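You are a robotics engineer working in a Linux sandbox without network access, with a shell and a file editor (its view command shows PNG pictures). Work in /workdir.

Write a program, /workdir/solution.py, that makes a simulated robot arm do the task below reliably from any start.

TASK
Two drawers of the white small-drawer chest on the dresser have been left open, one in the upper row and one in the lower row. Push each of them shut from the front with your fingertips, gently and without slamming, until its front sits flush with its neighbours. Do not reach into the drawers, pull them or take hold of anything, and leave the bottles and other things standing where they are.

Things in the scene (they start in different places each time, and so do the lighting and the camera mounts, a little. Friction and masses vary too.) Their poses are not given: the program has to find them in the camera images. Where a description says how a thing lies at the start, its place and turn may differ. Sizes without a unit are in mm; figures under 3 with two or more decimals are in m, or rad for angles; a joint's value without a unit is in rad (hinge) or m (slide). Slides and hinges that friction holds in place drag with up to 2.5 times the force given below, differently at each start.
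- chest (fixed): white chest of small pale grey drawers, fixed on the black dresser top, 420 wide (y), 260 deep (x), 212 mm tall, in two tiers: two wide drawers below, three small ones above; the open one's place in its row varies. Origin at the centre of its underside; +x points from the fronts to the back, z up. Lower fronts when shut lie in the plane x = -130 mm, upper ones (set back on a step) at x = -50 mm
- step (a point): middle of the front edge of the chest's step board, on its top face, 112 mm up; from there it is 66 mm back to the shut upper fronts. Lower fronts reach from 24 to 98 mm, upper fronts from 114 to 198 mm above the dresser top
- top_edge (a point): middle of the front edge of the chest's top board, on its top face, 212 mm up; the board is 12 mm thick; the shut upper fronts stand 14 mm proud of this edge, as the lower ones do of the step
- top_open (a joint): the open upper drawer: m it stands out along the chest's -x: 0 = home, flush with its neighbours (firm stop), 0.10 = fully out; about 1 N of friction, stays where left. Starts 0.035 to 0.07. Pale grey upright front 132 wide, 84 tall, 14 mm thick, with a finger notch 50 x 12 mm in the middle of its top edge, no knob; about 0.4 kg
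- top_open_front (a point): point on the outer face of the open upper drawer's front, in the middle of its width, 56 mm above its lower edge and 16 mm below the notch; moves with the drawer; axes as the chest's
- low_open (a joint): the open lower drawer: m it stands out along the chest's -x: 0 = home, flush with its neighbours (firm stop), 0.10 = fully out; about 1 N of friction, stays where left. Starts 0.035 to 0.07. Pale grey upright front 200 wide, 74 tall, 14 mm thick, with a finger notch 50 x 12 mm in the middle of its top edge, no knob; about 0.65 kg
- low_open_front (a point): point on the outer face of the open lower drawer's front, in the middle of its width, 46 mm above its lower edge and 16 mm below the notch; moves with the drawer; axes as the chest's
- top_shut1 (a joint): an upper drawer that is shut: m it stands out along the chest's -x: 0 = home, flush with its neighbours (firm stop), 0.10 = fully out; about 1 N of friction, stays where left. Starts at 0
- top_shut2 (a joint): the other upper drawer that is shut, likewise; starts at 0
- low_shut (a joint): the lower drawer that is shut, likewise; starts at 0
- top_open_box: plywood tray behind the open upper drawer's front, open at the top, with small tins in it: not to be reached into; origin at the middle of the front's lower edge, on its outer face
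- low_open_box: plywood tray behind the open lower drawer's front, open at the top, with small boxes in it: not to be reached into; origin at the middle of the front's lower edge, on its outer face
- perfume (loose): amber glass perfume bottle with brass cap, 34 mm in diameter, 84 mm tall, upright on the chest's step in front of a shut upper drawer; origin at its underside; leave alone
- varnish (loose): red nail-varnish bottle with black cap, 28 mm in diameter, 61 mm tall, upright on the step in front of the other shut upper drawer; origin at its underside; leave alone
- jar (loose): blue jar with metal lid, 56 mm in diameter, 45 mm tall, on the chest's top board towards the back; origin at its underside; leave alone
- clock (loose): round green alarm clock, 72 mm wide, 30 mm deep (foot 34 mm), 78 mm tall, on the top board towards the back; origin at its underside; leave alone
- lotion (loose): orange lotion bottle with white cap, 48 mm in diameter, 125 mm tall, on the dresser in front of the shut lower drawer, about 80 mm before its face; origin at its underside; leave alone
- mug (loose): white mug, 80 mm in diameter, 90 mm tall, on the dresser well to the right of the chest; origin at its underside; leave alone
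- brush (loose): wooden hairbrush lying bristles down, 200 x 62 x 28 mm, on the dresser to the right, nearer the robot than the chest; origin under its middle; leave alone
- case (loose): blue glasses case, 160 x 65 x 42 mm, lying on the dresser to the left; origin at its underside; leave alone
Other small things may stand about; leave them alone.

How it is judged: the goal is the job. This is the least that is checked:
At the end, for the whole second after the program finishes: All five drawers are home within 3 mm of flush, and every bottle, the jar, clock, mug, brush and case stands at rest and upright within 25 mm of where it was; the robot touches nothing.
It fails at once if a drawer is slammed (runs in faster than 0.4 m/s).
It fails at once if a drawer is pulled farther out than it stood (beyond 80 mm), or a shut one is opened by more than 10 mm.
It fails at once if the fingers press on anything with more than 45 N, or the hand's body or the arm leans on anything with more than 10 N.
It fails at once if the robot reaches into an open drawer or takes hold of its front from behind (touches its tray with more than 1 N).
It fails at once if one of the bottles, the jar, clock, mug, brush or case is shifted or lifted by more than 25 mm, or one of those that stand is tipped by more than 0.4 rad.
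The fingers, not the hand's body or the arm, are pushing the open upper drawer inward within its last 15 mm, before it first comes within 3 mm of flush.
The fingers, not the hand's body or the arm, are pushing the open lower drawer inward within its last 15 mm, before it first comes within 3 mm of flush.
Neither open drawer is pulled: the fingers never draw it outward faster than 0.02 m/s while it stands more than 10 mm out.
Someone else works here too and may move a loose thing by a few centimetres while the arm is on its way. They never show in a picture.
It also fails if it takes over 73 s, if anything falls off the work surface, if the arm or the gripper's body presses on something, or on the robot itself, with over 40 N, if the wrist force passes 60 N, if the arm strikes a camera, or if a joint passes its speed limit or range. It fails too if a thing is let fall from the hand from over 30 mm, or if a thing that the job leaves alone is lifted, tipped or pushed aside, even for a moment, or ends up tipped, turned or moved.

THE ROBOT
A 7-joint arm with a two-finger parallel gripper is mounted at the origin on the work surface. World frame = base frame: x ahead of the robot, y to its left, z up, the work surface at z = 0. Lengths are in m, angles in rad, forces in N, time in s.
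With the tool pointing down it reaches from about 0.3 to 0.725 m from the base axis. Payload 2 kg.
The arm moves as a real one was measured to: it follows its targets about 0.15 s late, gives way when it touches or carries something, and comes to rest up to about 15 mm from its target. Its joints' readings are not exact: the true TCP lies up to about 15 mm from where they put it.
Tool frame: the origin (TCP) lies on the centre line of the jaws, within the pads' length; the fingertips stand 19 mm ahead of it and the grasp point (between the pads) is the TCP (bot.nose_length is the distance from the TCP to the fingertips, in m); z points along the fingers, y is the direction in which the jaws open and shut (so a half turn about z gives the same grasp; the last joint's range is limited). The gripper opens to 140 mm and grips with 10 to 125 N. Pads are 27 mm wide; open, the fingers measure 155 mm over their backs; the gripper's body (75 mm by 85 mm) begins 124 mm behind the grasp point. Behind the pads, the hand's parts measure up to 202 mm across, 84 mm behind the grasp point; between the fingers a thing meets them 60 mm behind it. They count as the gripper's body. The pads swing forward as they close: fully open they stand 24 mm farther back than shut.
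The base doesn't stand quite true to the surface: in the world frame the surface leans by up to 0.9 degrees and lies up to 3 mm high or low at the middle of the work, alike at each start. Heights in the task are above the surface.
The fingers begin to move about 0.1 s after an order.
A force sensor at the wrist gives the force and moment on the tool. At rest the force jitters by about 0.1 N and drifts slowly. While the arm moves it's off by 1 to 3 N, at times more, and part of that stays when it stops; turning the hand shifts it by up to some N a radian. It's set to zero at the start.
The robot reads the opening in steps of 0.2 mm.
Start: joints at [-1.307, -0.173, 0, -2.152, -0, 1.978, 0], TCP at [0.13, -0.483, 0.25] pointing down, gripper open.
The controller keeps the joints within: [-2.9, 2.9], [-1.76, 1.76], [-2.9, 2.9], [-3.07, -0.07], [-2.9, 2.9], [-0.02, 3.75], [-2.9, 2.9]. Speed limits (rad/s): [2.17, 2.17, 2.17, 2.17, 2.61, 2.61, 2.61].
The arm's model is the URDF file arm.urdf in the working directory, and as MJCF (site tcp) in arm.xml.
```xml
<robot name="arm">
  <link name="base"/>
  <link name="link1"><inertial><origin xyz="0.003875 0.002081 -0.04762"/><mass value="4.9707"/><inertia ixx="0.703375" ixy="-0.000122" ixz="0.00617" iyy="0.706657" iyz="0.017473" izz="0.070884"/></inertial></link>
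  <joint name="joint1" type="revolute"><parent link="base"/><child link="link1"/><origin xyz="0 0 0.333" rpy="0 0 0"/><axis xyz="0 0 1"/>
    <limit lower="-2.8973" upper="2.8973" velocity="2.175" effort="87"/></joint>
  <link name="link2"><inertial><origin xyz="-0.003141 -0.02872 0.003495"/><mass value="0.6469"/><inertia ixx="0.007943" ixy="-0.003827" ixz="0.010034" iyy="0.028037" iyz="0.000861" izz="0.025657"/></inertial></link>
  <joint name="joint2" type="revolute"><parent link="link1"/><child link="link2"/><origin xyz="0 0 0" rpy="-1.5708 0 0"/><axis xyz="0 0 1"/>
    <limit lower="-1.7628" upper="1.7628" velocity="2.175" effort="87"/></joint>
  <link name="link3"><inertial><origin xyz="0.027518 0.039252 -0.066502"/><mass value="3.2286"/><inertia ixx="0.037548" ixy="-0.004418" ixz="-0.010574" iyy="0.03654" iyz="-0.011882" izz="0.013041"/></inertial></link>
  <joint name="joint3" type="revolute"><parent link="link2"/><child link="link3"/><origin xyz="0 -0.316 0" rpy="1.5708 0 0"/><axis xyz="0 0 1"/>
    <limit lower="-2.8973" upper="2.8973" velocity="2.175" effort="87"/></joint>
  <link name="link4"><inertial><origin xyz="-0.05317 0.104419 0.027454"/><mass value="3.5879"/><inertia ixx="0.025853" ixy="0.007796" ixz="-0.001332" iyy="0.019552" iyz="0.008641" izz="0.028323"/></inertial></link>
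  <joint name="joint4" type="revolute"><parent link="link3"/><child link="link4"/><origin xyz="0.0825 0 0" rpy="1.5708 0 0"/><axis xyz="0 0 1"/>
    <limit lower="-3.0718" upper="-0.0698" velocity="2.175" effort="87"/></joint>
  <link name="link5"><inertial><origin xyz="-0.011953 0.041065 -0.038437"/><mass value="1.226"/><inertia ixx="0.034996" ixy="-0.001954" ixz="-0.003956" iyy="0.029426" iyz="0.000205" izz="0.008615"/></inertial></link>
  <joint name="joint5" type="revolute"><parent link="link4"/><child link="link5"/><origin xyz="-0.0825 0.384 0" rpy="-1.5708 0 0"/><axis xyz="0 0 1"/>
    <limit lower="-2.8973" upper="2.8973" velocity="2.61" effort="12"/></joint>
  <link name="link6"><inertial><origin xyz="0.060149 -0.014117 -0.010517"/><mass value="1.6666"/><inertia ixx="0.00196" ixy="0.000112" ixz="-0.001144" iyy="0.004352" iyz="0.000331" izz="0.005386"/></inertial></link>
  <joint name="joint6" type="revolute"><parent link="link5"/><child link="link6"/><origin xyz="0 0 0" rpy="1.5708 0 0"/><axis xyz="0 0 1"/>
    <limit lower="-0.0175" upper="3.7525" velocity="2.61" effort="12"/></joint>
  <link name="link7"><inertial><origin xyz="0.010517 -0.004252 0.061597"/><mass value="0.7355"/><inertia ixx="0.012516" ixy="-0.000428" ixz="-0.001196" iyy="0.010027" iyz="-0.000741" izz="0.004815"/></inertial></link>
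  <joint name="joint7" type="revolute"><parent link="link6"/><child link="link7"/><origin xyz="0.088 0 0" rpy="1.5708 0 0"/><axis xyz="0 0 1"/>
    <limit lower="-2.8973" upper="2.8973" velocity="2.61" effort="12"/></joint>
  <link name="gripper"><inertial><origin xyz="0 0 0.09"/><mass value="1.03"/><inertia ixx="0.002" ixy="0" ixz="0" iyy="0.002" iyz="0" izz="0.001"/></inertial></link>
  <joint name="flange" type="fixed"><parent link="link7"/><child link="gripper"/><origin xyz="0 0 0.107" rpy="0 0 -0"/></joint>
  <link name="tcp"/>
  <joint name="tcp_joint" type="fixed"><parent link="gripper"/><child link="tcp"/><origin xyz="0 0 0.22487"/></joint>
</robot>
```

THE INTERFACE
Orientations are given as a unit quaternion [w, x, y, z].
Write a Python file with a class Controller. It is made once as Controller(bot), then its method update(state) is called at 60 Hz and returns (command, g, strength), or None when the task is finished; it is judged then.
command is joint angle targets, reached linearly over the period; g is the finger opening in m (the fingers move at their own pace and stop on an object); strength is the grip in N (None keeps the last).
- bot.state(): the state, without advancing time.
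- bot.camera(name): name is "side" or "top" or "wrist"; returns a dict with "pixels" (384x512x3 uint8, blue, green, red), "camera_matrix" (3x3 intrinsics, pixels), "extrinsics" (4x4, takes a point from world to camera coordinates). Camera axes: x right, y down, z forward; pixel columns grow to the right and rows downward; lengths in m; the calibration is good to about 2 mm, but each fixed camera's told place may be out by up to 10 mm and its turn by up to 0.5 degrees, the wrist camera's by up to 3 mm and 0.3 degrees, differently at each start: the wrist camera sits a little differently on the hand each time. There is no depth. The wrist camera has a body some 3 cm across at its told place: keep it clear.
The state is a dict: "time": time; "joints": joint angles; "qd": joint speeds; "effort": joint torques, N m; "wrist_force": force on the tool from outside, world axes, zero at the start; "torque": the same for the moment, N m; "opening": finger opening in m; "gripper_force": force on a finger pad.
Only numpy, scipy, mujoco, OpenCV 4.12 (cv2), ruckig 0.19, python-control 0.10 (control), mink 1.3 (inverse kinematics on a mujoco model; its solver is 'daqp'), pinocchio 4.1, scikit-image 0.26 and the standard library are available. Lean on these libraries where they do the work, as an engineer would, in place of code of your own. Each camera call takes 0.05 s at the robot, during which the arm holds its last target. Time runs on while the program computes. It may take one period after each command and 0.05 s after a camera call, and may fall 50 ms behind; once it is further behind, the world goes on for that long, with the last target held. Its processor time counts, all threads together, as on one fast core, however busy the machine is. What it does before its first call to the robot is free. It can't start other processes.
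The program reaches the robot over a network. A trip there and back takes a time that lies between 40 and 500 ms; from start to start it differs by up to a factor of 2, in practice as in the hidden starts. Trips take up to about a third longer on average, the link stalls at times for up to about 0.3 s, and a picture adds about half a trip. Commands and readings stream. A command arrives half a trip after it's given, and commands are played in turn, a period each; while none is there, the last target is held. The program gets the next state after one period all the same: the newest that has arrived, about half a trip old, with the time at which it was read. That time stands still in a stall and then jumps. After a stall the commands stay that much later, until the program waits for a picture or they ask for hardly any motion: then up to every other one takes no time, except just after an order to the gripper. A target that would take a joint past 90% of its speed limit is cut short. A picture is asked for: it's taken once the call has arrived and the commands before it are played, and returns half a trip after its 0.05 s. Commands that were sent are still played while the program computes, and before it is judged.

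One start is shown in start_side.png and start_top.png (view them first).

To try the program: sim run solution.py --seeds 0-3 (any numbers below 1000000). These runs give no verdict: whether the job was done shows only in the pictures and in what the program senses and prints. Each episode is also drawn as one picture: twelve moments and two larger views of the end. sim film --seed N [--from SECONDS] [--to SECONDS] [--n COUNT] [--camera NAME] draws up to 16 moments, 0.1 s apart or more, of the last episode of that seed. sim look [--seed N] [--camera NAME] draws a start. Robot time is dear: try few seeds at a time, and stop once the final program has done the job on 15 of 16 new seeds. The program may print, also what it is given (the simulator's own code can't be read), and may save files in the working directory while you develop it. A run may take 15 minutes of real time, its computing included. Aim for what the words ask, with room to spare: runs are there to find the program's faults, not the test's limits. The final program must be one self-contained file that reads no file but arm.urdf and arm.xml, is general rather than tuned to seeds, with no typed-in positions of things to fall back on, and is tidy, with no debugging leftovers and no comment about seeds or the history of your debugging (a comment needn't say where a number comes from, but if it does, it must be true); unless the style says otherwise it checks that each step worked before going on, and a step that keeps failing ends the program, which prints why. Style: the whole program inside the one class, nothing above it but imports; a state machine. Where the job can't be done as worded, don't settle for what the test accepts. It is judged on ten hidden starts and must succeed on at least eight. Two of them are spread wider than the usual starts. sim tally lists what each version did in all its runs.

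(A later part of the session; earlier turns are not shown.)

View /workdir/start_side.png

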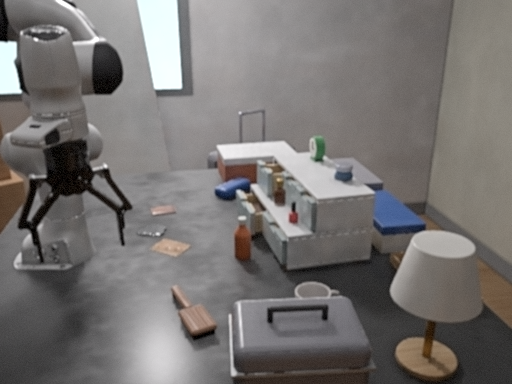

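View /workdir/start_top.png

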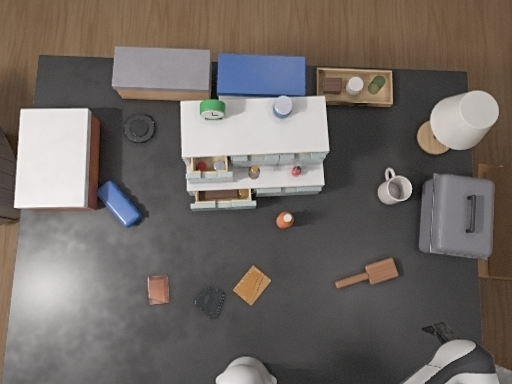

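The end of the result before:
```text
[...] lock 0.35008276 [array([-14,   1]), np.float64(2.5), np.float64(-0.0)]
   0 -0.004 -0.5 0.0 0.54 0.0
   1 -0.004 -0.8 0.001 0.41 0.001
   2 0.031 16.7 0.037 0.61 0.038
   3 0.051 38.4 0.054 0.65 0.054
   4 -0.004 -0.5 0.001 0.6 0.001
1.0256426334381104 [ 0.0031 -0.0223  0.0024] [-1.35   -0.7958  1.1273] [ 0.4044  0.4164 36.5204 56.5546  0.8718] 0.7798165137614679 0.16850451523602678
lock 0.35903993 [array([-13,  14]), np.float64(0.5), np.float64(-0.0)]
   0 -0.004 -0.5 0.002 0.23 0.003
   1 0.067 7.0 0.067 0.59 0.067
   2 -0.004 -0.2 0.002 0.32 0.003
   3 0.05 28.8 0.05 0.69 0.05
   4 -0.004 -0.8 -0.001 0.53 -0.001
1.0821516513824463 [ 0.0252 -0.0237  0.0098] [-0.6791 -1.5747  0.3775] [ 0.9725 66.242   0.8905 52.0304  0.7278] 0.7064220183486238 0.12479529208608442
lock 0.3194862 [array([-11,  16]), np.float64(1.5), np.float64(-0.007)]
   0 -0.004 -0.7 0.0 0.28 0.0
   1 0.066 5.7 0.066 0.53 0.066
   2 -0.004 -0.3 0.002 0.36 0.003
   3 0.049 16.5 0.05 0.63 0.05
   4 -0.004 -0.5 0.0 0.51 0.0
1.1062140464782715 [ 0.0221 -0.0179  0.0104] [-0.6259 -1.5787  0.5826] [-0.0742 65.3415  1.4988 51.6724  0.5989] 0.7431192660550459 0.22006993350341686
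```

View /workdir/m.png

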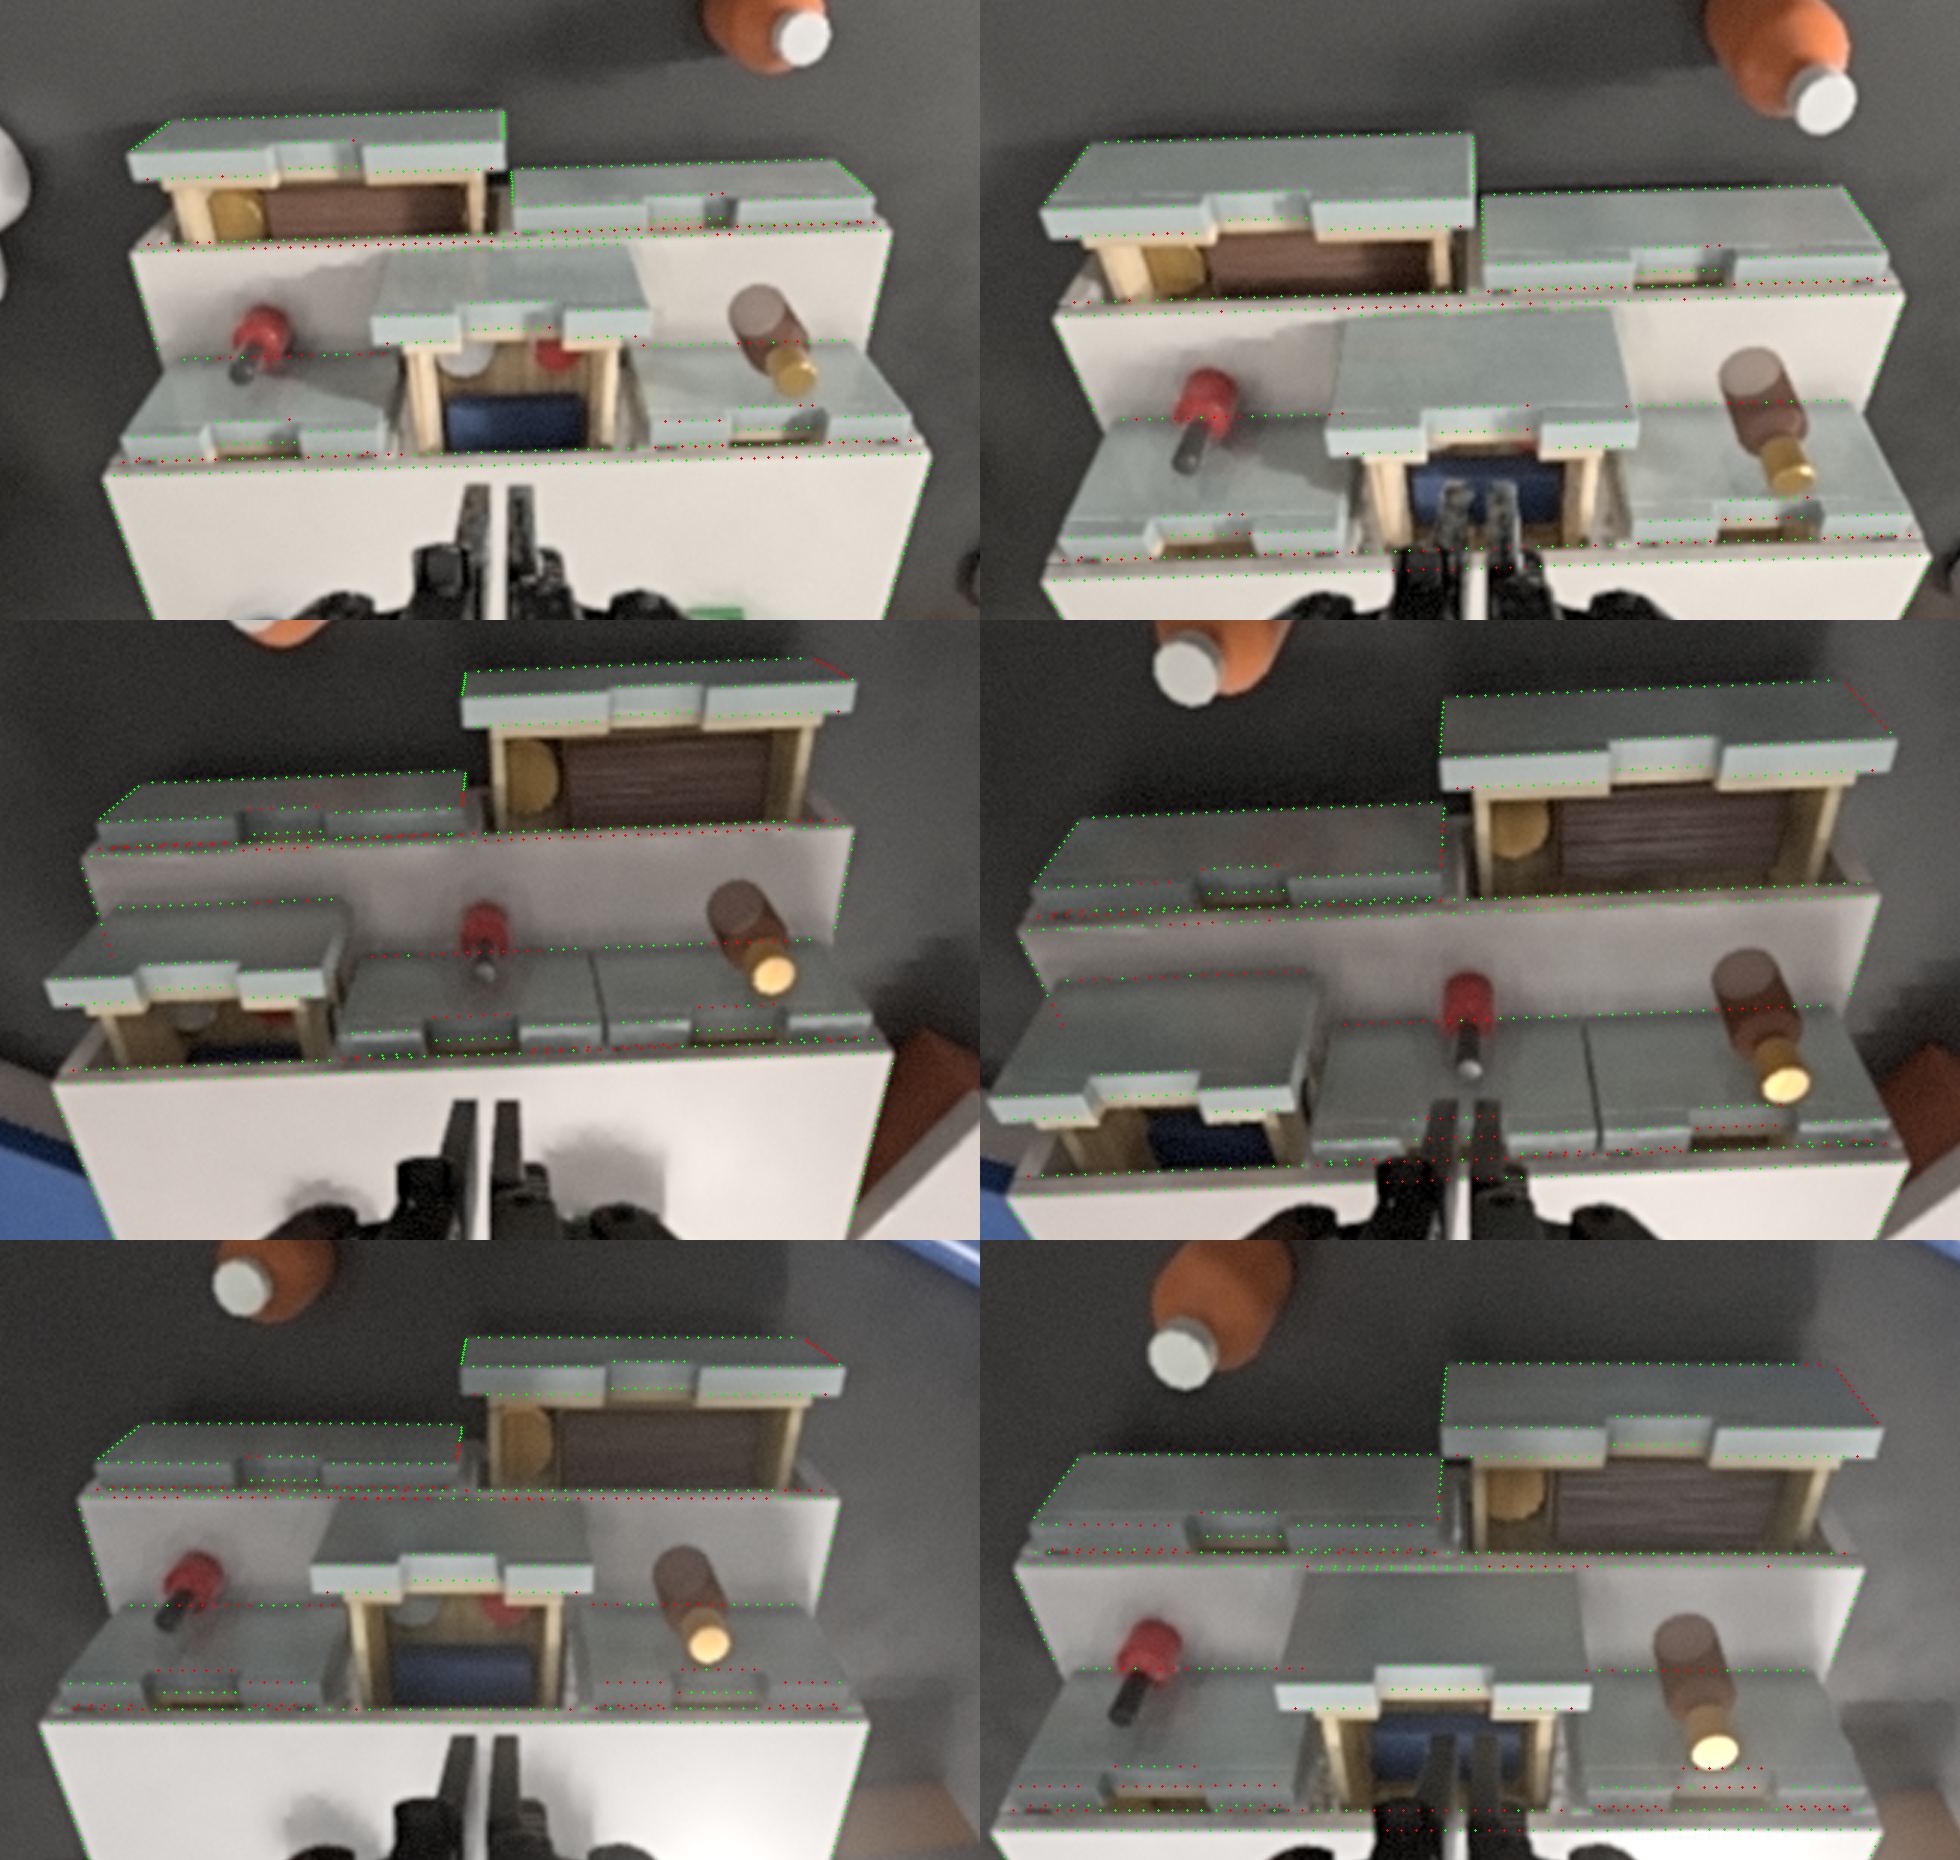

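```bash
cd /workdir; cat > solution.py <<'E'
from collections import deque, namedtuple

import cv2
import mink
import mujoco
import numpy as np
import ruckig
from scipy.optimize import least_squares
from scipy.spatial.transform import Rotation


class Controller:
    """Pushes the chest's two open drawers shut with the closed fingertips.

    A state machine: each state is a method that runs once a period and returns the next state.

        find_chest -> go_to_view -> look -> descend -> align -> push <-> confirm
                          ^          |                                     |
                          |          +-> end                               |
                          +-------------------- lift <---- back_off <------+

    Motions between these run in the states move and settle. The top camera finds the chest
    roughly. The wrist camera then measures its pose and how far each drawer stands out, before
    and after every push. A push ends when the wrist feels the drawer's stop.

    Points are in the chest's frame (x inward, y left, z up), lengths in m. The "tip" is the
    leading edge of the fingertips.
    """

    # The chest.
    Drawer = namedtuple("Drawer", "name x y half_width low high push_height")
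    DRAWERS = (Drawer("upper left", -0.050, 0.136, 0.066, 0.114, 0.198, 0.165),
               Drawer("upper middle", -0.050, 0.0, 0.066, 0.114, 0.198, 0.165),
               Drawer("upper right", -0.050, -0.136, 0.066, 0.114, 0.198, 0.165),
               Drawer("lower left", -0.130, 0.102, 0.100, 0.024, 0.098, 0.066),
               Drawer("lower right", -0.130, -0.102, 0.100, 0.024, 0.098, 0.066))
    ROWS = ((0, 1, 2), (3, 4))
    HALF_WIDTH, BACK = 0.210, 0.130
    TOP_X, TOP_Z = -0.036, 0.212
    STEP_X, STEP_Z = -0.116, 0.112
    BOARD_THICKNESS, FRONT_THICKNESS = 0.012, 0.014
    NOTCH_HALF_WIDTH, NOTCH_DEPTH = 0.025, 0.012

    # Bottles that stand near the fingers' way: height stood at, radius, height of the coloured
    # body, full height, hue range in degrees and least saturation.
    Bottle = namedtuple("Bottle", "name base radius body height hue saturation")
    BOTTLES = (Bottle("lotion", 0.0, 0.024, 0.085, 0.125, (10, 30), 0.58),
               Bottle("varnish", STEP_Z, 0.014, 0.030, 0.061, (-20, 8), 0.40),
               Bottle("perfume", STEP_Z, 0.017, 0.060, 0.084, (8, 45), 0.22))

    # The hand.
    PAD_HALF_WIDTH = 0.0135
    FINGER_HALF_SPAN = 0.028        # sideways, over the closed fingers
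    FINGER_GAP, GRIP = 0.004, 20.0
    MAX_TILT = np.radians(24)       # forward from pointing straight down
    WRIST_TO_TIP = (0.351, 0.1015)  # along and across the fingers
    MIN_WRIST_RADIUS = 0.235        # from the base axis; keeps the elbow off its limit

    # Motion.
    PERIOD = 1 / 60
    VIEWPOINTS = ((-0.11, 0.0, 0.40), (-0.10, 0.03, 0.43), (-0.10, -0.03, 0.38))
    CLEAR_HEIGHT = 0.26
    STAND_OFF = 0.035
    JOINT_SPEED, LINE_SPEED = 0.9, 0.15
    PUSH_SPEED, CREEP_SPEED, PUSH_ACCELERATION = 0.030, 0.008, 0.08
    CREEP_ZONE, OVERTRAVEL = 0.008, 0.035

    # Checks; forces in N, times in s.
    STOP_FORCE, HELD_FORCE, BUMP_FORCE = 9.0, 7.0, 12.0
    AIM_TOLERANCE, LANE_TOLERANCE, STOP_TOLERANCE = 0.004, 0.016, 0.012
    FLUSH, AJAR = 0.002, 0.015
    MIN_CLEARANCE, GOOD_CLEARANCE = 0.010, 0.050
    MIN_BOARD_CONTRAST, MIN_EDGE_SHARE = 30.0, 0.5
    TRIES = 3
    LAST_PUSH_START = 54.0

    BRIGHT, WARM = 0, 1

    def __init__(self, bot):
        spec = mujoco.MjSpec.from_file("arm.xml")
        tip = spec.site("tcp").pos + (self.PAD_HALF_WIDTH, 0.0, bot.nose_length)
        spec.body("gripper").add_site(name="tip", pos=tip)
        model = spec.compile()
        self.arm, self.measured_arm = mink.Configuration(model), mink.Configuration(model)
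        self.tip_task = mink.FrameTask("tip", "site", position_cost=1.0, orientation_cost=0.1)
        self.posture_task = mink.PostureTask(model, cost=[0, 0, 0.02, 0, 0.02, 0, 0])
        self.posture_task.set_target(np.zeros(model.nq))
        self.limits = [mink.ConfigurationLimit(model, min_distance_from_limits=0.05)]
        self.edge_points, self.edge_directions, self.edge_owners, self.edge_cues = self.chest_edges()

        self.bot = bot
        self.readings = deque(maxlen=12)
        self.stale_periods = 0
        self.q = None                 # joint targets
        self.point = None             # tip target
        self.trim = np.zeros(3)       # added to the tip target against the arm's sag
        self.path = deque()
        self.after_move = self.after_bump = None
        self.rest_since = None
        self.force_zero = np.zeros(3)
        self.speed = 0.0

        self.chest = None             # 4x4 pose in the world
        self.pushes = {}              # index of a drawer found open -> pushes begun
        self.drawer = self.entry = None
        self.failed_looks = self.corrections = 0
        self.state = self.find_chest

    def update(self, state):
        if self.q is None:
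            self.q = np.array(state["joints"])
        if self.readings and state["time"] <= self.now():
            self.stale_periods += 1
        else:
            self.stale_periods = 0
            self.readings.append(state)
        self.state = self.state()
        return None if self.state is None else (self.q.copy(), self.FINGER_GAP, self.GRIP)

    # ---------------------------------------------------------------- states

    def find_chest(self):
        chest, contrast = self.locate_top_board(self.bot.camera("top"))
        if contrast < self.MIN_BOARD_CONTRAST:
            return self.look_again("the top camera does not show the chest", self.find_chest)
        self.chest, self.failed_looks = chest, 0
        raised = self.measured_tip()
        raised[2, 3] = self.CLEAR_HEIGHT + 0.08
        return self.swing_to(raised, self.go_to_view)

    def go_to_view(self):
        self.trim = np.zeros(3)
        self.point = np.array(self.VIEWPOINTS[self.failed_looks])
        return self.swing_to(self.tip_pose(self.point), self.look, rest=True)

    def look(self):
        """Measures the drawers, then ends or sets out for the next one to be pushed."""
        picture = self.bot.camera("wrist")
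        chest, openings, edge_share = self.fit_chest(picture, self.chest)
        suspects = list(self.pushes) or [row[openings[list(row)].argmax()] for row in self.ROWS]
        if edge_share < self.MIN_EDGE_SHARE or np.abs(np.delete(openings, suspects)).max() > self.AJAR / 2:
            return self.look_again("the wrist picture does not match the chest", self.go_to_view)
        if not self.pushes and openings[suspects].min() < self.AJAR:
            return self.look_again("an open drawer is not to be seen in each row", self.go_to_view)
        self.chest = chest
        self.pushes = self.pushes or dict.fromkeys(suspects, 0)
        proud = openings - np.median(np.delete(openings, suspects))
        print("standing out:", ", ".join(f"{self.DRAWERS[k].name} {1000 * proud[k]:.1f} mm" for k in suspects))

        remaining = [k for k in suspects if proud[k] > self.FLUSH]
        if not remaining:
            print("done: both drawers are flush")
            return None
        index = min(remaining, key=self.pushes.get)
        self.drawer = self.DRAWERS[index]
        if self.pushes[index] >= self.TRIES:
            return self.give_up(f"the {self.drawer.name} drawer is not flush after {self.TRIES} tries")
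        if self.now() > self.LAST_PUSH_START:
            return self.give_up(f"no time is left to push the {self.drawer.name} drawer")

        start = self.drawer.x - openings[index] - self.STAND_OFF
        lane, clearance = self.choose_lane(start, self.locate_bottles(picture, openings))
        if clearance < self.MIN_CLEARANCE:
            return self.look_again(f"a bottle is in the way of the {self.drawer.name} drawer", self.go_to_view)
        self.failed_looks = self.corrections = 0
        self.pushes[index] += 1
        self.entry = np.array([start, lane, self.drawer.push_height])
        self.point = np.array([start, lane, self.CLEAR_HEIGHT])
        return self.swing_to(self.tip_pose(self.point), self.descend, rest=True)

    def descend(self):
        if np.linalg.norm(self.tip() - self.point) > self.STAND_OFF - 0.010:
            return self.abandon("the hand did not arrive above the drawer", self.go_to_view)
        self.force_zero = self.wrist_force()
        return self.slide_to(self.entry, self.align, rest=True, after_bump=self.lift)

    def align(self):
        """Brings the tip to the planned height and lane."""
        miss = (self.entry - self.tip()) * (0, 1, 1)
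        if np.abs(miss).max() > self.AIM_TOLERANCE and self.corrections < self.TRIES:
            self.corrections += 1
            return self.slide_to(self.point + miss, self.align, rest=True, after_bump=self.lift)
        if np.abs(miss).max() > 2 * self.AIM_TOLERANCE:
            return self.abandon("the fingertips could not be lined up with the drawer", self.lift)
        self.force_zero = self.wrist_force()
        self.speed = 0.0
        return self.push

    def push(self):
        """Advances slowly, and at a creep over the last stretch, until the drawer resists."""
        force = self.contact_force()
        if -force[0] > self.STOP_FORCE:
            return self.rest_then(self.confirm)
        if np.linalg.norm(force[1:]) > self.BUMP_FORCE:
            return self.abandon("the fingers were pushed aside", self.back_off)
        if np.abs(self.tip() - self.entry)[1:].max() > self.LANE_TOLERANCE:
            return self.abandon("the fingertips strayed from their line", self.back_off)
        if self.point[0] > self.drawer.x + self.OVERTRAVEL:
            return self.abandon("the drawer's stop was not felt", self.back_off)

        speed = self.PUSH_SPEED if self.point[0] < self.drawer.x - self.CREEP_ZONE else self.CREEP_SPEED
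        if self.stale_periods > 3:
            speed = 0.0
        self.speed = min(speed, self.speed + self.PUSH_ACCELERATION * self.PERIOD)
        self.point = self.point + (self.speed * self.PERIOD, 0.0, 0.0)
        self.q = self.solve_ik(self.tip_pose(self.point), self.q)
        return self.push

    def confirm(self):
        """With the arm at rest, checks that the resistance lasts and is where the stop should be."""
        force, short = -self.contact_force()[0], self.drawer.x - self.tip()[0]
        if force < self.HELD_FORCE:
            self.speed = 0.0
            return self.push
        if short > self.STOP_TOLERANCE:
            return self.abandon(f"resistance {1000 * short:.0f} mm before the drawer's stop", self.back_off)
        print(f"{self.drawer.name} drawer: stop felt with {force:.1f} N")
        return self.back_off

    def back_off(self):
        clear = self.point.copy()
        clear[0] = max(self.entry[0], self.tip()[0] - self.STAND_OFF - 0.005)
        return self.slide_to(clear, self.lift)

    def lift(self):
        return self.slide_to((*self.point[:2], self.CLEAR_HEIGHT), self.go_to_view)

    def move(self):
        """Plays the planned path."""
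        if self.bumped():
            return self.abandon("the hand touched something on its way", self.after_bump)
        if not self.path:
            return self.after_move()
        step = self.path.popleft()
        if len(step) == len(self.q):
            self.q = step
        else:
            self.point = step
            self.q = self.solve_ik(self.tip_pose(step), self.q)
        return self.move

    def settle(self):
        """Holds the target until the readings show that the arm has caught up and stands still."""
        if self.bumped():
            return self.abandon("the hand touched something on its way", self.after_bump)
        waited = self.now() - self.rest_since
        still = np.ptp([r["joints"] for r in self.readings], axis=0).max() < 0.002
        if (waited > 0.6 and still) or waited > 2.5:
            self.after_bump = None
            return self.after_rest
        return self.settle

    # ---------------------------------------------------------------- transitions

    def swing_to(self, pose, then, rest=False):
        """Starts a joint-space move to a tip pose in the world."""
        goal = self.solve_ik(pose, self.q, iterations=100)
        if np.linalg.norm(self.tip_task.compute_error(self.arm)[:3]) > 0.005:
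            return self.give_up("the chest is out of the arm's reach")
        return self.start_move(self.profile(self.q, goal, self.JOINT_SPEED), then, rest, None)

    def slide_to(self, point, then, rest=False, after_bump=None):
        """Starts a straight move of the tip; given after_bump, a touch ends it and leads there."""
        return self.start_move(self.profile(self.point, point, self.LINE_SPEED), then, rest, after_bump)

    def start_move(self, path, then, rest, after_bump):
        self.path, self.after_bump = path, after_bump
        self.after_move = (lambda: self.rest_then(then)) if rest else then
        return self.move

    def rest_then(self, then):
        self.rest_since, self.after_rest = self.now(), then
        return self.settle

    def abandon(self, reason, then):
        print(f"{self.drawer.name} drawer: {reason}; withdrawing")
        self.after_bump = None
        return then

    def look_again(self, reason, then):
        self.failed_looks += 1
        if self.failed_looks >= self.TRIES:
            return self.give_up(reason)
        print(f"{reason}; looking again")
        return then

    @staticmethod
    def give_up(reason):
        print(f"stopped: {reason}")
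        return None

    # ---------------------------------------------------------------- arm

    def now(self):
        return self.readings[-1]["time"]

    def measured_tip(self):
        self.measured_arm.update(np.array(self.readings[-1]["joints"]))
        return self.measured_arm.get_transform_frame_to_world("tip", "site").as_matrix()

    def tip(self):
        return (np.linalg.inv(self.chest) @ self.measured_tip())[:3, 3]

    def wrist_force(self):
        return np.mean([r["wrist_force"] for r in list(self.readings)[-5:]], axis=0)

    def contact_force(self):
        return self.chest[:3, :3].T @ (self.wrist_force() - self.force_zero)

    def bumped(self):
        return self.after_bump is not None and np.linalg.norm(self.contact_force()) > self.BUMP_FORCE

    def tip_pose(self, point):
        """World pose with the tip at point, tilted towards the chest as far as the elbow allows."""
        room = np.linalg.norm((self.chest @ (*point, 1.0))[:2]) - self.MIN_WRIST_RADIUS
        along, across = self.WRIST_TO_TIP
        tilt = np.arcsin(min(room / np.hypot(along, across), 1.0)) - np.arctan2(across, along)
        tilt = np.clip(tilt, 0.0, self.MAX_TILT)
        return self.chest @ self.frame(point, (0, -tilt, 0)) @ self.frame((0, 0, 0), (np.pi, 0, 0))

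    def solve_ik(self, pose, q, iterations=2):
        self.arm.update(q)
        self.tip_task.set_target(mink.SE3.from_matrix(pose))
        for _ in range(iterations):
            step = mink.solve_ik(self.arm, [self.tip_task, self.posture_task], 1.0, "daqp", 1e-4, limits=self.limits)
            self.arm.integrate_inplace(step * min(1.0, 0.1 / (np.abs(step).max() + 1e-9)), 1.0)
        return self.arm.q.copy()

    def profile(self, start, goal, speed):
        """A jerk-limited straight path from rest to rest, one sample a period."""
        n = len(start)
        request, trajectory = ruckig.InputParameter(n), ruckig.Trajectory(n)
        request.current_position, request.target_position = list(start), list(goal)
        request.max_velocity, request.max_acceleration, request.max_jerk = ([k * speed] * n for k in (1, 2.5, 12))
        request.synchronization = ruckig.Synchronization.Phase
        ruckig.Ruckig(n).calculate(request, trajectory)
        times = np.linspace(0.0, trajectory.duration, int(trajectory.duration / self.PERIOD) + 2)[1:]
        return deque(np.array(trajectory.at_time(t)[0]) for t in times)

    def choose_lane(self, start, bottles):
        """The y to push at, near the front's middle unless a bottle is close, and its clearance."""
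        drawer = self.drawer
        lanes = drawer.y + np.linspace(-1, 1, 21) * (drawer.half_width - 0.040)
        clearance = np.full(len(lanes), self.GOOD_CLEARANCE)
        for bottle, (x, y) in bottles:
            rise = bottle.base + bottle.height - (drawer.push_height - 0.025)
            if rise > 0:
                rear = start - 2 * self.PAD_HALF_WIDTH - rise * np.tan(self.MAX_TILT)
                gap_x = max(rear - x, x - drawer.x, 0.0)
                gap_y = np.maximum(np.abs(lanes - y) - self.FINGER_HALF_SPAN, 0.0)
                if bottle.base < drawer.high:
                    clearance = np.minimum(clearance, np.hypot(gap_x, gap_y) - bottle.radius)
        best = np.argmax(clearance - 0.1 * np.abs(lanes - drawer.y))
        return lanes[best], clearance[best]

    # ---------------------------------------------------------------- vision

    @staticmethod
    def frame(position, rotation_vector=(0, 0, 0)):
        pose = np.eye(4)
        pose[:3, :3] = Rotation.from_rotvec(rotation_vector).as_matrix()
        pose[:3, 3] = position
        return pose

    @staticmethod
    def project(picture, pose, points):
        matrix = picture["camera_matrix"] @ (picture["extrinsics"] @ pose)[:3]
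        pixels = points @ matrix[:, :3].T + matrix[:, 3]
        return pixels[..., :2] / pixels[..., 2:]

    @staticmethod
    def sample(image, pixels):
        grid = pixels.reshape(-1, pixels.shape[-2], 2).astype(np.float32)
        return cv2.remap(image, grid, None, cv2.INTER_LINEAR).reshape(pixels.shape[:-1] + image.shape[2:])

    def locate_top_board(self, picture):
        """Rough chest pose, and its contrast, from a search for the white board over the arm's reach."""
        cell = 0.005
        grid = np.stack(np.meshgrid(np.arange(0.3, 1.05, cell), np.arange(-0.65, 0.65, cell),
                                    [self.TOP_Z], indexing="ij"), -1)[:, :, 0]
        white = self.sample(picture["pixels"].min(2).astype(np.float32), self.project(picture, np.eye(4), grid))
        u, v = np.mgrid[-54:55, -54:55] * cell
        matches = []
        for yaw in np.radians(np.arange(-50, 51, 2)):
            outside = np.maximum(np.abs(u * np.cos(yaw) + v * np.sin(yaw)) - (self.BACK - self.TOP_X) / 2,
                                 np.abs(v * np.cos(yaw) - u * np.sin(yaw)) - self.HALF_WIDTH)
            board, border = outside < 0, np.abs(outside) < 0.015
            parts = ((0.5, board), (0.5, border & board), (-1.0, border & ~board))
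            score = cv2.filter2D(white, -1, sum(weight * part / part.sum() for weight, part in parts))
            matches.append((score.max(), grid.reshape(-1, 3)[score.argmax()], yaw))
        contrast, centre, yaw = max(matches, key=lambda match: match[0])
        to_origin = self.frame((-(self.BACK + self.TOP_X) / 2, 0, -self.TOP_Z))
        return self.frame(centre, (0, 0, yaw)) @ to_origin, contrast

    def chest_edges(self):
        """Points on the shut chest's edges, with direction, drawer (-1: none) and cue of each.

        Seen from above and along its direction, an edge has its brighter or warmer side on the right.
        """
        w, bright, edges = self.HALF_WIDTH, self.BRIGHT, []
        for x, z, rear in ((self.TOP_X, self.TOP_Z, self.BACK - 0.04), (self.STEP_X, self.STEP_Z, self.DRAWERS[0].x)):
            edges += [(-1, bright, (x, -w, h), (x, w, h)) for h in (z, z - self.BOARD_THICKNESS)]
            edges += [(-1, bright, (x, w, z), (rear, w, z)), (-1, bright, (rear, -w, z), (x, -w, z))]
        for k, (_, x, y, half, low, high, _) in enumerate(self.DRAWERS):
            left, right, inner = y + half, y - half, x + self.FRONT_THICKNESS
            if low > self.STEP_Z:
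                edges.append((k, bright, (x, left, low), (x, right, low)))
            else:
                corners = ((x, right, high), (x, right, low), (x, left, low), (x, left, high))
                edges += [(k, bright, a, b) for a, b in zip(corners, corners[1:])]
            breaks = (right, y - self.NOTCH_HALF_WIDTH, y + self.NOTCH_HALF_WIDTH, left)
            for a, b, z in zip(breaks, breaks[1:], (high, high - self.NOTCH_DEPTH, high)):
                edges += [(k, bright, (x, a, z), (x, b, z)), (k, self.WARM, (inner, a, z), (inner, b, z))]
        rows = []
        for owner, cue, a, b in edges:
            span = np.subtract(b, a)
            length = np.linalg.norm(span)
            rows += [(p, span / length, owner, cue) for p in np.linspace(a, b, int(length / 0.007) + 2)[1:-1]]
        return [np.array(column) for column in zip(*rows)]

    def edges_in_picture(self, picture, pose, openings):
        """Pixels and unit normals of the edge points with the drawers standing out by openings."""
        points = self.edge_points - np.outer(np.append(openings, 0.0)[self.edge_owners], (1, 0, 0))
        pixels = self.project(picture, pose, points)
        along = self.project(picture, pose, points + 0.001 * self.edge_directions) - pixels
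        return pixels, along[:, ::-1] * (-1, 1) / np.linalg.norm(along, axis=1, keepdims=True)

    def edge_contrast(self, cues, pixels, normals):
        step = self.sample(cues, pixels + 0.7 * normals) - self.sample(cues, pixels - 0.7 * normals)
        return np.where(self.edge_cues == self.BRIGHT, step[..., self.BRIGHT], step[..., self.WARM])

    def fit_chest(self, picture, guess):
        """Chest pose, the five openings and the share of the model's edges found in a wrist picture."""
        root = cv2.GaussianBlur(np.sqrt(picture["pixels"].astype(np.float32)), (0, 0), 0.6)
        cues = np.dstack([root.mean(2), 2 * (root[..., 2] - root[..., 0])])
        pose = self.search_pose(picture, cues, guess)
        openings = self.search_openings(picture, cues, pose)
        for reach in (2.5, 2.0, 1.5):
            pose, openings, edge_share = self.snap_to_edges(picture, cues, pose, openings, reach)
        return pose, openings, edge_share

    def search_pose(self, picture, cues, guess):
        """Tries the shut chest's edges at every picture shift, for a range of turns and heights."""
        reach, shut = 36, np.zeros(len(self.DRAWERS))
        soft = cv2.GaussianBlur(cues, (0, 0), 0.8)
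        slope = np.stack([cv2.Sobel(soft, -1, 1, 0), cv2.Sobel(soft, -1, 0, 1)], -1) / 8
        slope /= np.linalg.norm(slope, axis=-1, keepdims=True) + 0.3
        slope = np.pad(slope.transpose(2, 3, 0, 1).copy(), ((0, 0), (0, 0), (reach, reach), (reach, reach)))
        windows = np.lib.stride_tricks.sliding_window_view(slope, (2 * reach + 1,) * 2, axis=(2, 3))
        matches = []
        for yaw in np.radians(np.arange(-3.5, 3.6, 1.0)):
            for rise in np.arange(-0.021, 0.022, 0.007):
                pose = guess @ self.frame((0, 0, rise), (0, 0, yaw))
                pixels, normals = self.edges_in_picture(picture, pose, shut)
                u, v = np.clip(pixels.round().astype(int), 0, np.array(cues.shape[1::-1]) - 1).T
                score = np.tensordot(normals.astype(np.float32), windows[self.edge_cues, :, v, u], 2)
                shift = np.array(np.unravel_index(score.argmax(), score.shape))[::-1] - reach
                matches.append((score.max(), pose, pixels + shift))
        _, pose, found = max(matches, key=lambda match: match[0])
        fit = least_squares(lambda p: (self.project(picture, pose @ self.frame(p), self.edge_points) - found).ravel(),
                            np.zeros(3))
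        return pose @ self.frame(fit.x)

    def search_openings(self, picture, cues, pose):
        """Slides each front along its travel: its edges must match, with coloured tray behind it."""
        trials = np.arange(-0.004, 0.095, 0.001)
        placed = [self.edges_in_picture(picture, pose, np.full(len(self.DRAWERS), trial)) for trial in trials]
        pixels, normals = map(np.array, zip(*placed))
        edge = np.tanh(self.edge_contrast(cues, pixels, normals))
        colour = self.balanced(picture, pose)
        tint = np.abs(self.sample(np.log((colour[..., 2] + 0.07) / (colour[..., 0] + 0.07)), pixels) + 0.05)
        tray = np.cumsum(np.clip((tint - 0.17) / 0.05, -1, 1), axis=0)
        openings = []
        for k in range(len(self.DRAWERS)):
            own = self.edge_owners == k
            score = edge[:, own].mean(1) + 0.01 * tray[:, own & (self.edge_cues == self.WARM)].mean(1)
            openings.append(trials[score.argmax()])
        return np.array(openings)

    def snap_to_edges(self, picture, cues, pose, openings, reach):
        """Fits pose and openings to the strongest edge within reach pixels of each edge point."""
        pixels, normals = self.edges_in_picture(picture, pose, openings)
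        offsets = np.arange(-reach, reach + 0.01, 0.125)
        across, along = pixels + offsets[:, None, None] * normals, normals[:, ::-1] * (1, -1)
        contrast = np.mean([self.edge_contrast(cues, across + s * along, normals) for s in (-1.5, 0, 1.5)], axis=0)
        peak = contrast.argmax(0)
        seen = (peak > 0) & (peak < len(offsets) - 1) & (contrast.max(0) > 0.4)
        found = pixels + offsets[peak, None] * normals

        def changed(p):
            return pose @ self.frame(p[:3], p[3:6]), openings + p[6:]

        def residuals(p):
            miss = ((self.edges_in_picture(picture, *changed(p))[0] - found) * normals).sum(1)
            return np.concatenate([miss[seen], 10 * p])

        fit = least_squares(residuals, np.zeros(6 + len(openings)), loss="cauchy", f_scale=0.5, x_scale=0.01)
        return *changed(fit.x), seen.mean()

    def balanced(self, picture, pose):
        """The picture scaled so that the chest's top board is white with value 1."""
        colour = cv2.GaussianBlur(picture["pixels"].astype(np.float32), (0, 0), 0.7)
        board = np.linspace((self.TOP_X + 0.02, -0.19, self.TOP_Z), (self.TOP_X + 0.02, 0.19, self.TOP_Z), 30)
        return colour / np.maximum(np.median(self.sample(colour, self.project(picture, pose, board)), axis=0), 1.0)

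    def locate_bottles(self, picture, openings):
        """(bottle, (x, y)) for each bottle seen: where an upright body of its colour fits best."""
        hue, saturation, _ = cv2.split(cv2.cvtColor(self.balanced(picture, self.chest), cv2.COLOR_BGR2HSV))
        angles = np.linspace(0, 2 * np.pi, 8, endpoint=False)
        circle = np.column_stack([np.cos(angles), np.sin(angles), np.zeros(8)])
        bottles = []
        for bottle in self.BOTTLES:
            on_step = bottle.base > 0
            near, far = (self.STEP_X, self.DRAWERS[0].x) if on_step else (self.STEP_X - 0.2, self.DRAWERS[-1].x)
            places = np.mgrid[near:far - bottle.radius:0.004, -0.28:0.28:0.004].reshape(2, -1).T
            for drawer, opening in zip(self.DRAWERS, openings):
                if (drawer.low > self.STEP_Z) == on_step:
                    places = places[(places[:, 0] < drawer.x - opening - bottle.radius)
                                    | (np.abs(places[:, 1] - drawer.y) > drawer.half_width)]
            body = np.vstack([0.7 * bottle.radius * circle + (0, 0, bottle.base + share * bottle.body)
                              for share in (0.15, 0.5, 0.85)])
            points = np.pad(places, ((0, 0), (0, 1)))[:, None] + body
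            low, high = bottle.hue
            mask = ((hue - low) % 360 < high - low) & (saturation > bottle.saturation)
            score = self.sample(mask.astype(np.float32), self.project(picture, self.chest, points)).mean(1)
            if score.max() > 0.5:
                bottles.append((bottle, places[score.argmax()]))
        return bottles
E
cat > t_ik.py <<'E'
import numpy as np,time
from solution import Controller
class B: nose_length=0.019
c=Controller(B());np.set_printoptions(precision=2,suppress=True,linewidth=170)
rng=np.random.default_rng(0);q0=np.array([-1.307,-0.173,0,-2.152,0,1.978,0])
res=[];Q=[]
for i in range(150):
    x,y=rng.uniform(0.56,0.75),rng.uniform(-.25,.25);a=np.clip(np.arctan2(y,x)+rng.uniform(-.5,.5),-.65,.65)
    c.chest=c.frame((x,y,0),(0,0,a));q=c.solve_ik(c.tip_pose(c.VIEWPOINTS[0]),q0,100);ev=np.abs(c.tip_task.compute_error(c.arm)[3:]).max()
    for d in (c.DRAWERS[rng.integers(3)],c.DRAWERS[3+rng.integers(2)]):
        s=d.x-0.105;p=np.array([s,d.y,.26]);qq=c.solve_ik(c.tip_pose(p),q,100);mv=0;ep=0;er=0;t=time.time();n=0
        for g,sp in (((s,d.y,d.push_height),.15),((d.x+.02,d.y,d.push_height),.03),((d.x-.04,d.y,d.push_height),.15),((d.x-.04,d.y,.26),.15)):
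            for p in c.profile(p,g,sp):
                qn=c.solve_ik(c.tip_pose(p),qq);mv=max(mv,np.abs(qn-qq).max()*60);qq=qn;e=c.tip_task.compute_error(c.arm);ep=max(ep,np.linalg.norm(e[:3]));er=max(er,np.linalg.norm(e[3:]));Q.append(qq);n+=1
        res.append((x,y,np.degrees(a),d.y,d.low,mv,ep*1000,np.degrees(er),np.degrees(ev),(time.time()-t)/n*1000))
res=np.array(res);print(res.max(0));print(np.median(res,0));print(np.min(Q,0),np.max(Q,0));print(res[np.argsort(-res[:,7])[:5]]);print(res[np.argsort(-res[:,5])[:5]])
E
python t_ik.py
cat > v4.py <<'E'
import pickle,glob,cv2,numpy as np,time
from solution import Controller
class B: nose_length=0.019
c=Controller(B());np.set_printoptions(precision=4,suppress=True,linewidth=170)
for f in sorted(glob.glob('data/p1*')):
    P,L=pickle.load(open(f,'rb'));g,con=c.locate_top_board(P[0]['top']);print(con,g[:2,3],P[0]['coarse'])
    for p in P[1:3]:
        pic=p['wrist'];t=time.time();pose,o,q=c.fit_chest(pic,g);c.chest=pose;t1=time.time();b=c.locate_bottles(pic,o)
        print(round(t1-t,2),round(time.time()-t1,2),pose[:3,3],o*1000,round(q,2),[(x.name,p) for x,p in b])
E
OMP_NUM_THREADS=1 python v4.py
```

```text
[ 0.75  0.25 37.24  0.14  0.11  0.75  1.39  4.58  0.6   0.21]
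[0.67 0.03 1.81 0.   0.07 0.46 0.29 1.89 0.4  0.2 ]
[-0.87 -0.86 -0.33 -3.   -0.63  1.76 -1.58] [ 0.8   0.47  0.32 -1.63  0.64  3.13  1.54]
[[  0.73   0.04 -23.08  -0.1    0.02   0.49   1.35   4.58   0.6    0.2 ]
 [  0.67   0.02  11.38  -0.1    0.02   0.49   1.33   4.58   0.29   0.19]
 [  0.72   0.06  31.36   0.1    0.02   0.51   1.33   4.58   0.6    0.2 ]
 [  0.58   0.22  30.94  -0.1    0.02   0.53   1.33   4.58   0.27   0.2 ]
 [  0.7    0.2    7.01   0.1    0.02   0.43   1.04   4.58   0.3    0.19]]
[[  0.61   0.02  -1.45  -0.1    0.02   0.75   0.34   2.06   0.08   0.2 ]
 [  0.62   0.09  -9.28  -0.1    0.02   0.74   0.43   2.33   0.41   0.2 ]
 [  0.59   0.11  12.16   0.1    0.02   0.74   0.47   2.47   0.04   0.2 ]
 [  0.56  -0.01 -19.04  -0.14   0.11   0.72   0.04   0.29   0.32   0.19]
 [  0.58   0.06   1.21  -0.1    0.02   0.71   0.24   1.38   0.11   0.19]]
89.58942 [ 0.563  -0.0816] (np.float64(0.5630286311301028), np.float64(-0.08164027634501707), np.float64(0.03490658503988659))
0.24 0.01 [ 0.5765 -0.0869  0.0039] [ 0.3888 62.9068  0.3014  0.2128 35.4329] 0.81 [('varnish', array([-0.072, -0.14 ])), ('perfume', array([-0.068,  0.144]))]
0.23 0.01 [ 0.5756 -0.0833  0.0033] [-0.3282 62.9256  0.1358  0.0548 35.0546] 0.82 [('lotion', array([-0.216,  0.14 ])), ('varnish', array([-0.072, -0.14 ])), ('perfume', array([-0.068,  0.14 ]))]
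92.9277 [0.6201 0.1801] (np.float64(0.6201417394806483), np.float64(0.1800937945810401), np.float64(0.5585053606381855))
0.22 0.01 [0.6347 0.158  0.0036] [ 0.4055  0.6    36.8242 55.724  -0.0766] 0.77 [('varnish', array([-0.068,  0.008])), ('perfume', array([-0.068,  0.152]))]
0.21 0.01 [0.6346 0.1628 0.0024] [ 0.3643  0.4074 36.5327 56.5431  0.8726] 0.78 [('lotion', array([-0.236, -0.092])), ('varnish', array([-0.072,  0.008])), ('perfume', array([-0.068,  0.152]))]
130.32849 [0.6585 0.0965] (np.float64(0.6584574007691465), np.float64(0.09654113574512371), np.float64(-0.13962634015954636))
0.21 0.01 [0.6802 0.0696 0.0098] [ 0.905  66.25    0.8116 52.0352  0.7413] 0.7 [('lotion', array([-0.224, -0.1  ])), ('varnish', array([-0.072, -0.152])), ('perfume', array([-0.068,  0.128]))]
0.21 0.01 [0.6779 0.0758 0.0104] [-0.0908 65.343   1.4913 51.6738  0.5942] 0.74 [('lotion', array([-0.224, -0.1  ])), ('varnish', array([-0.076, -0.148])), ('perfume', array([-0.068,  0.128]))]
```

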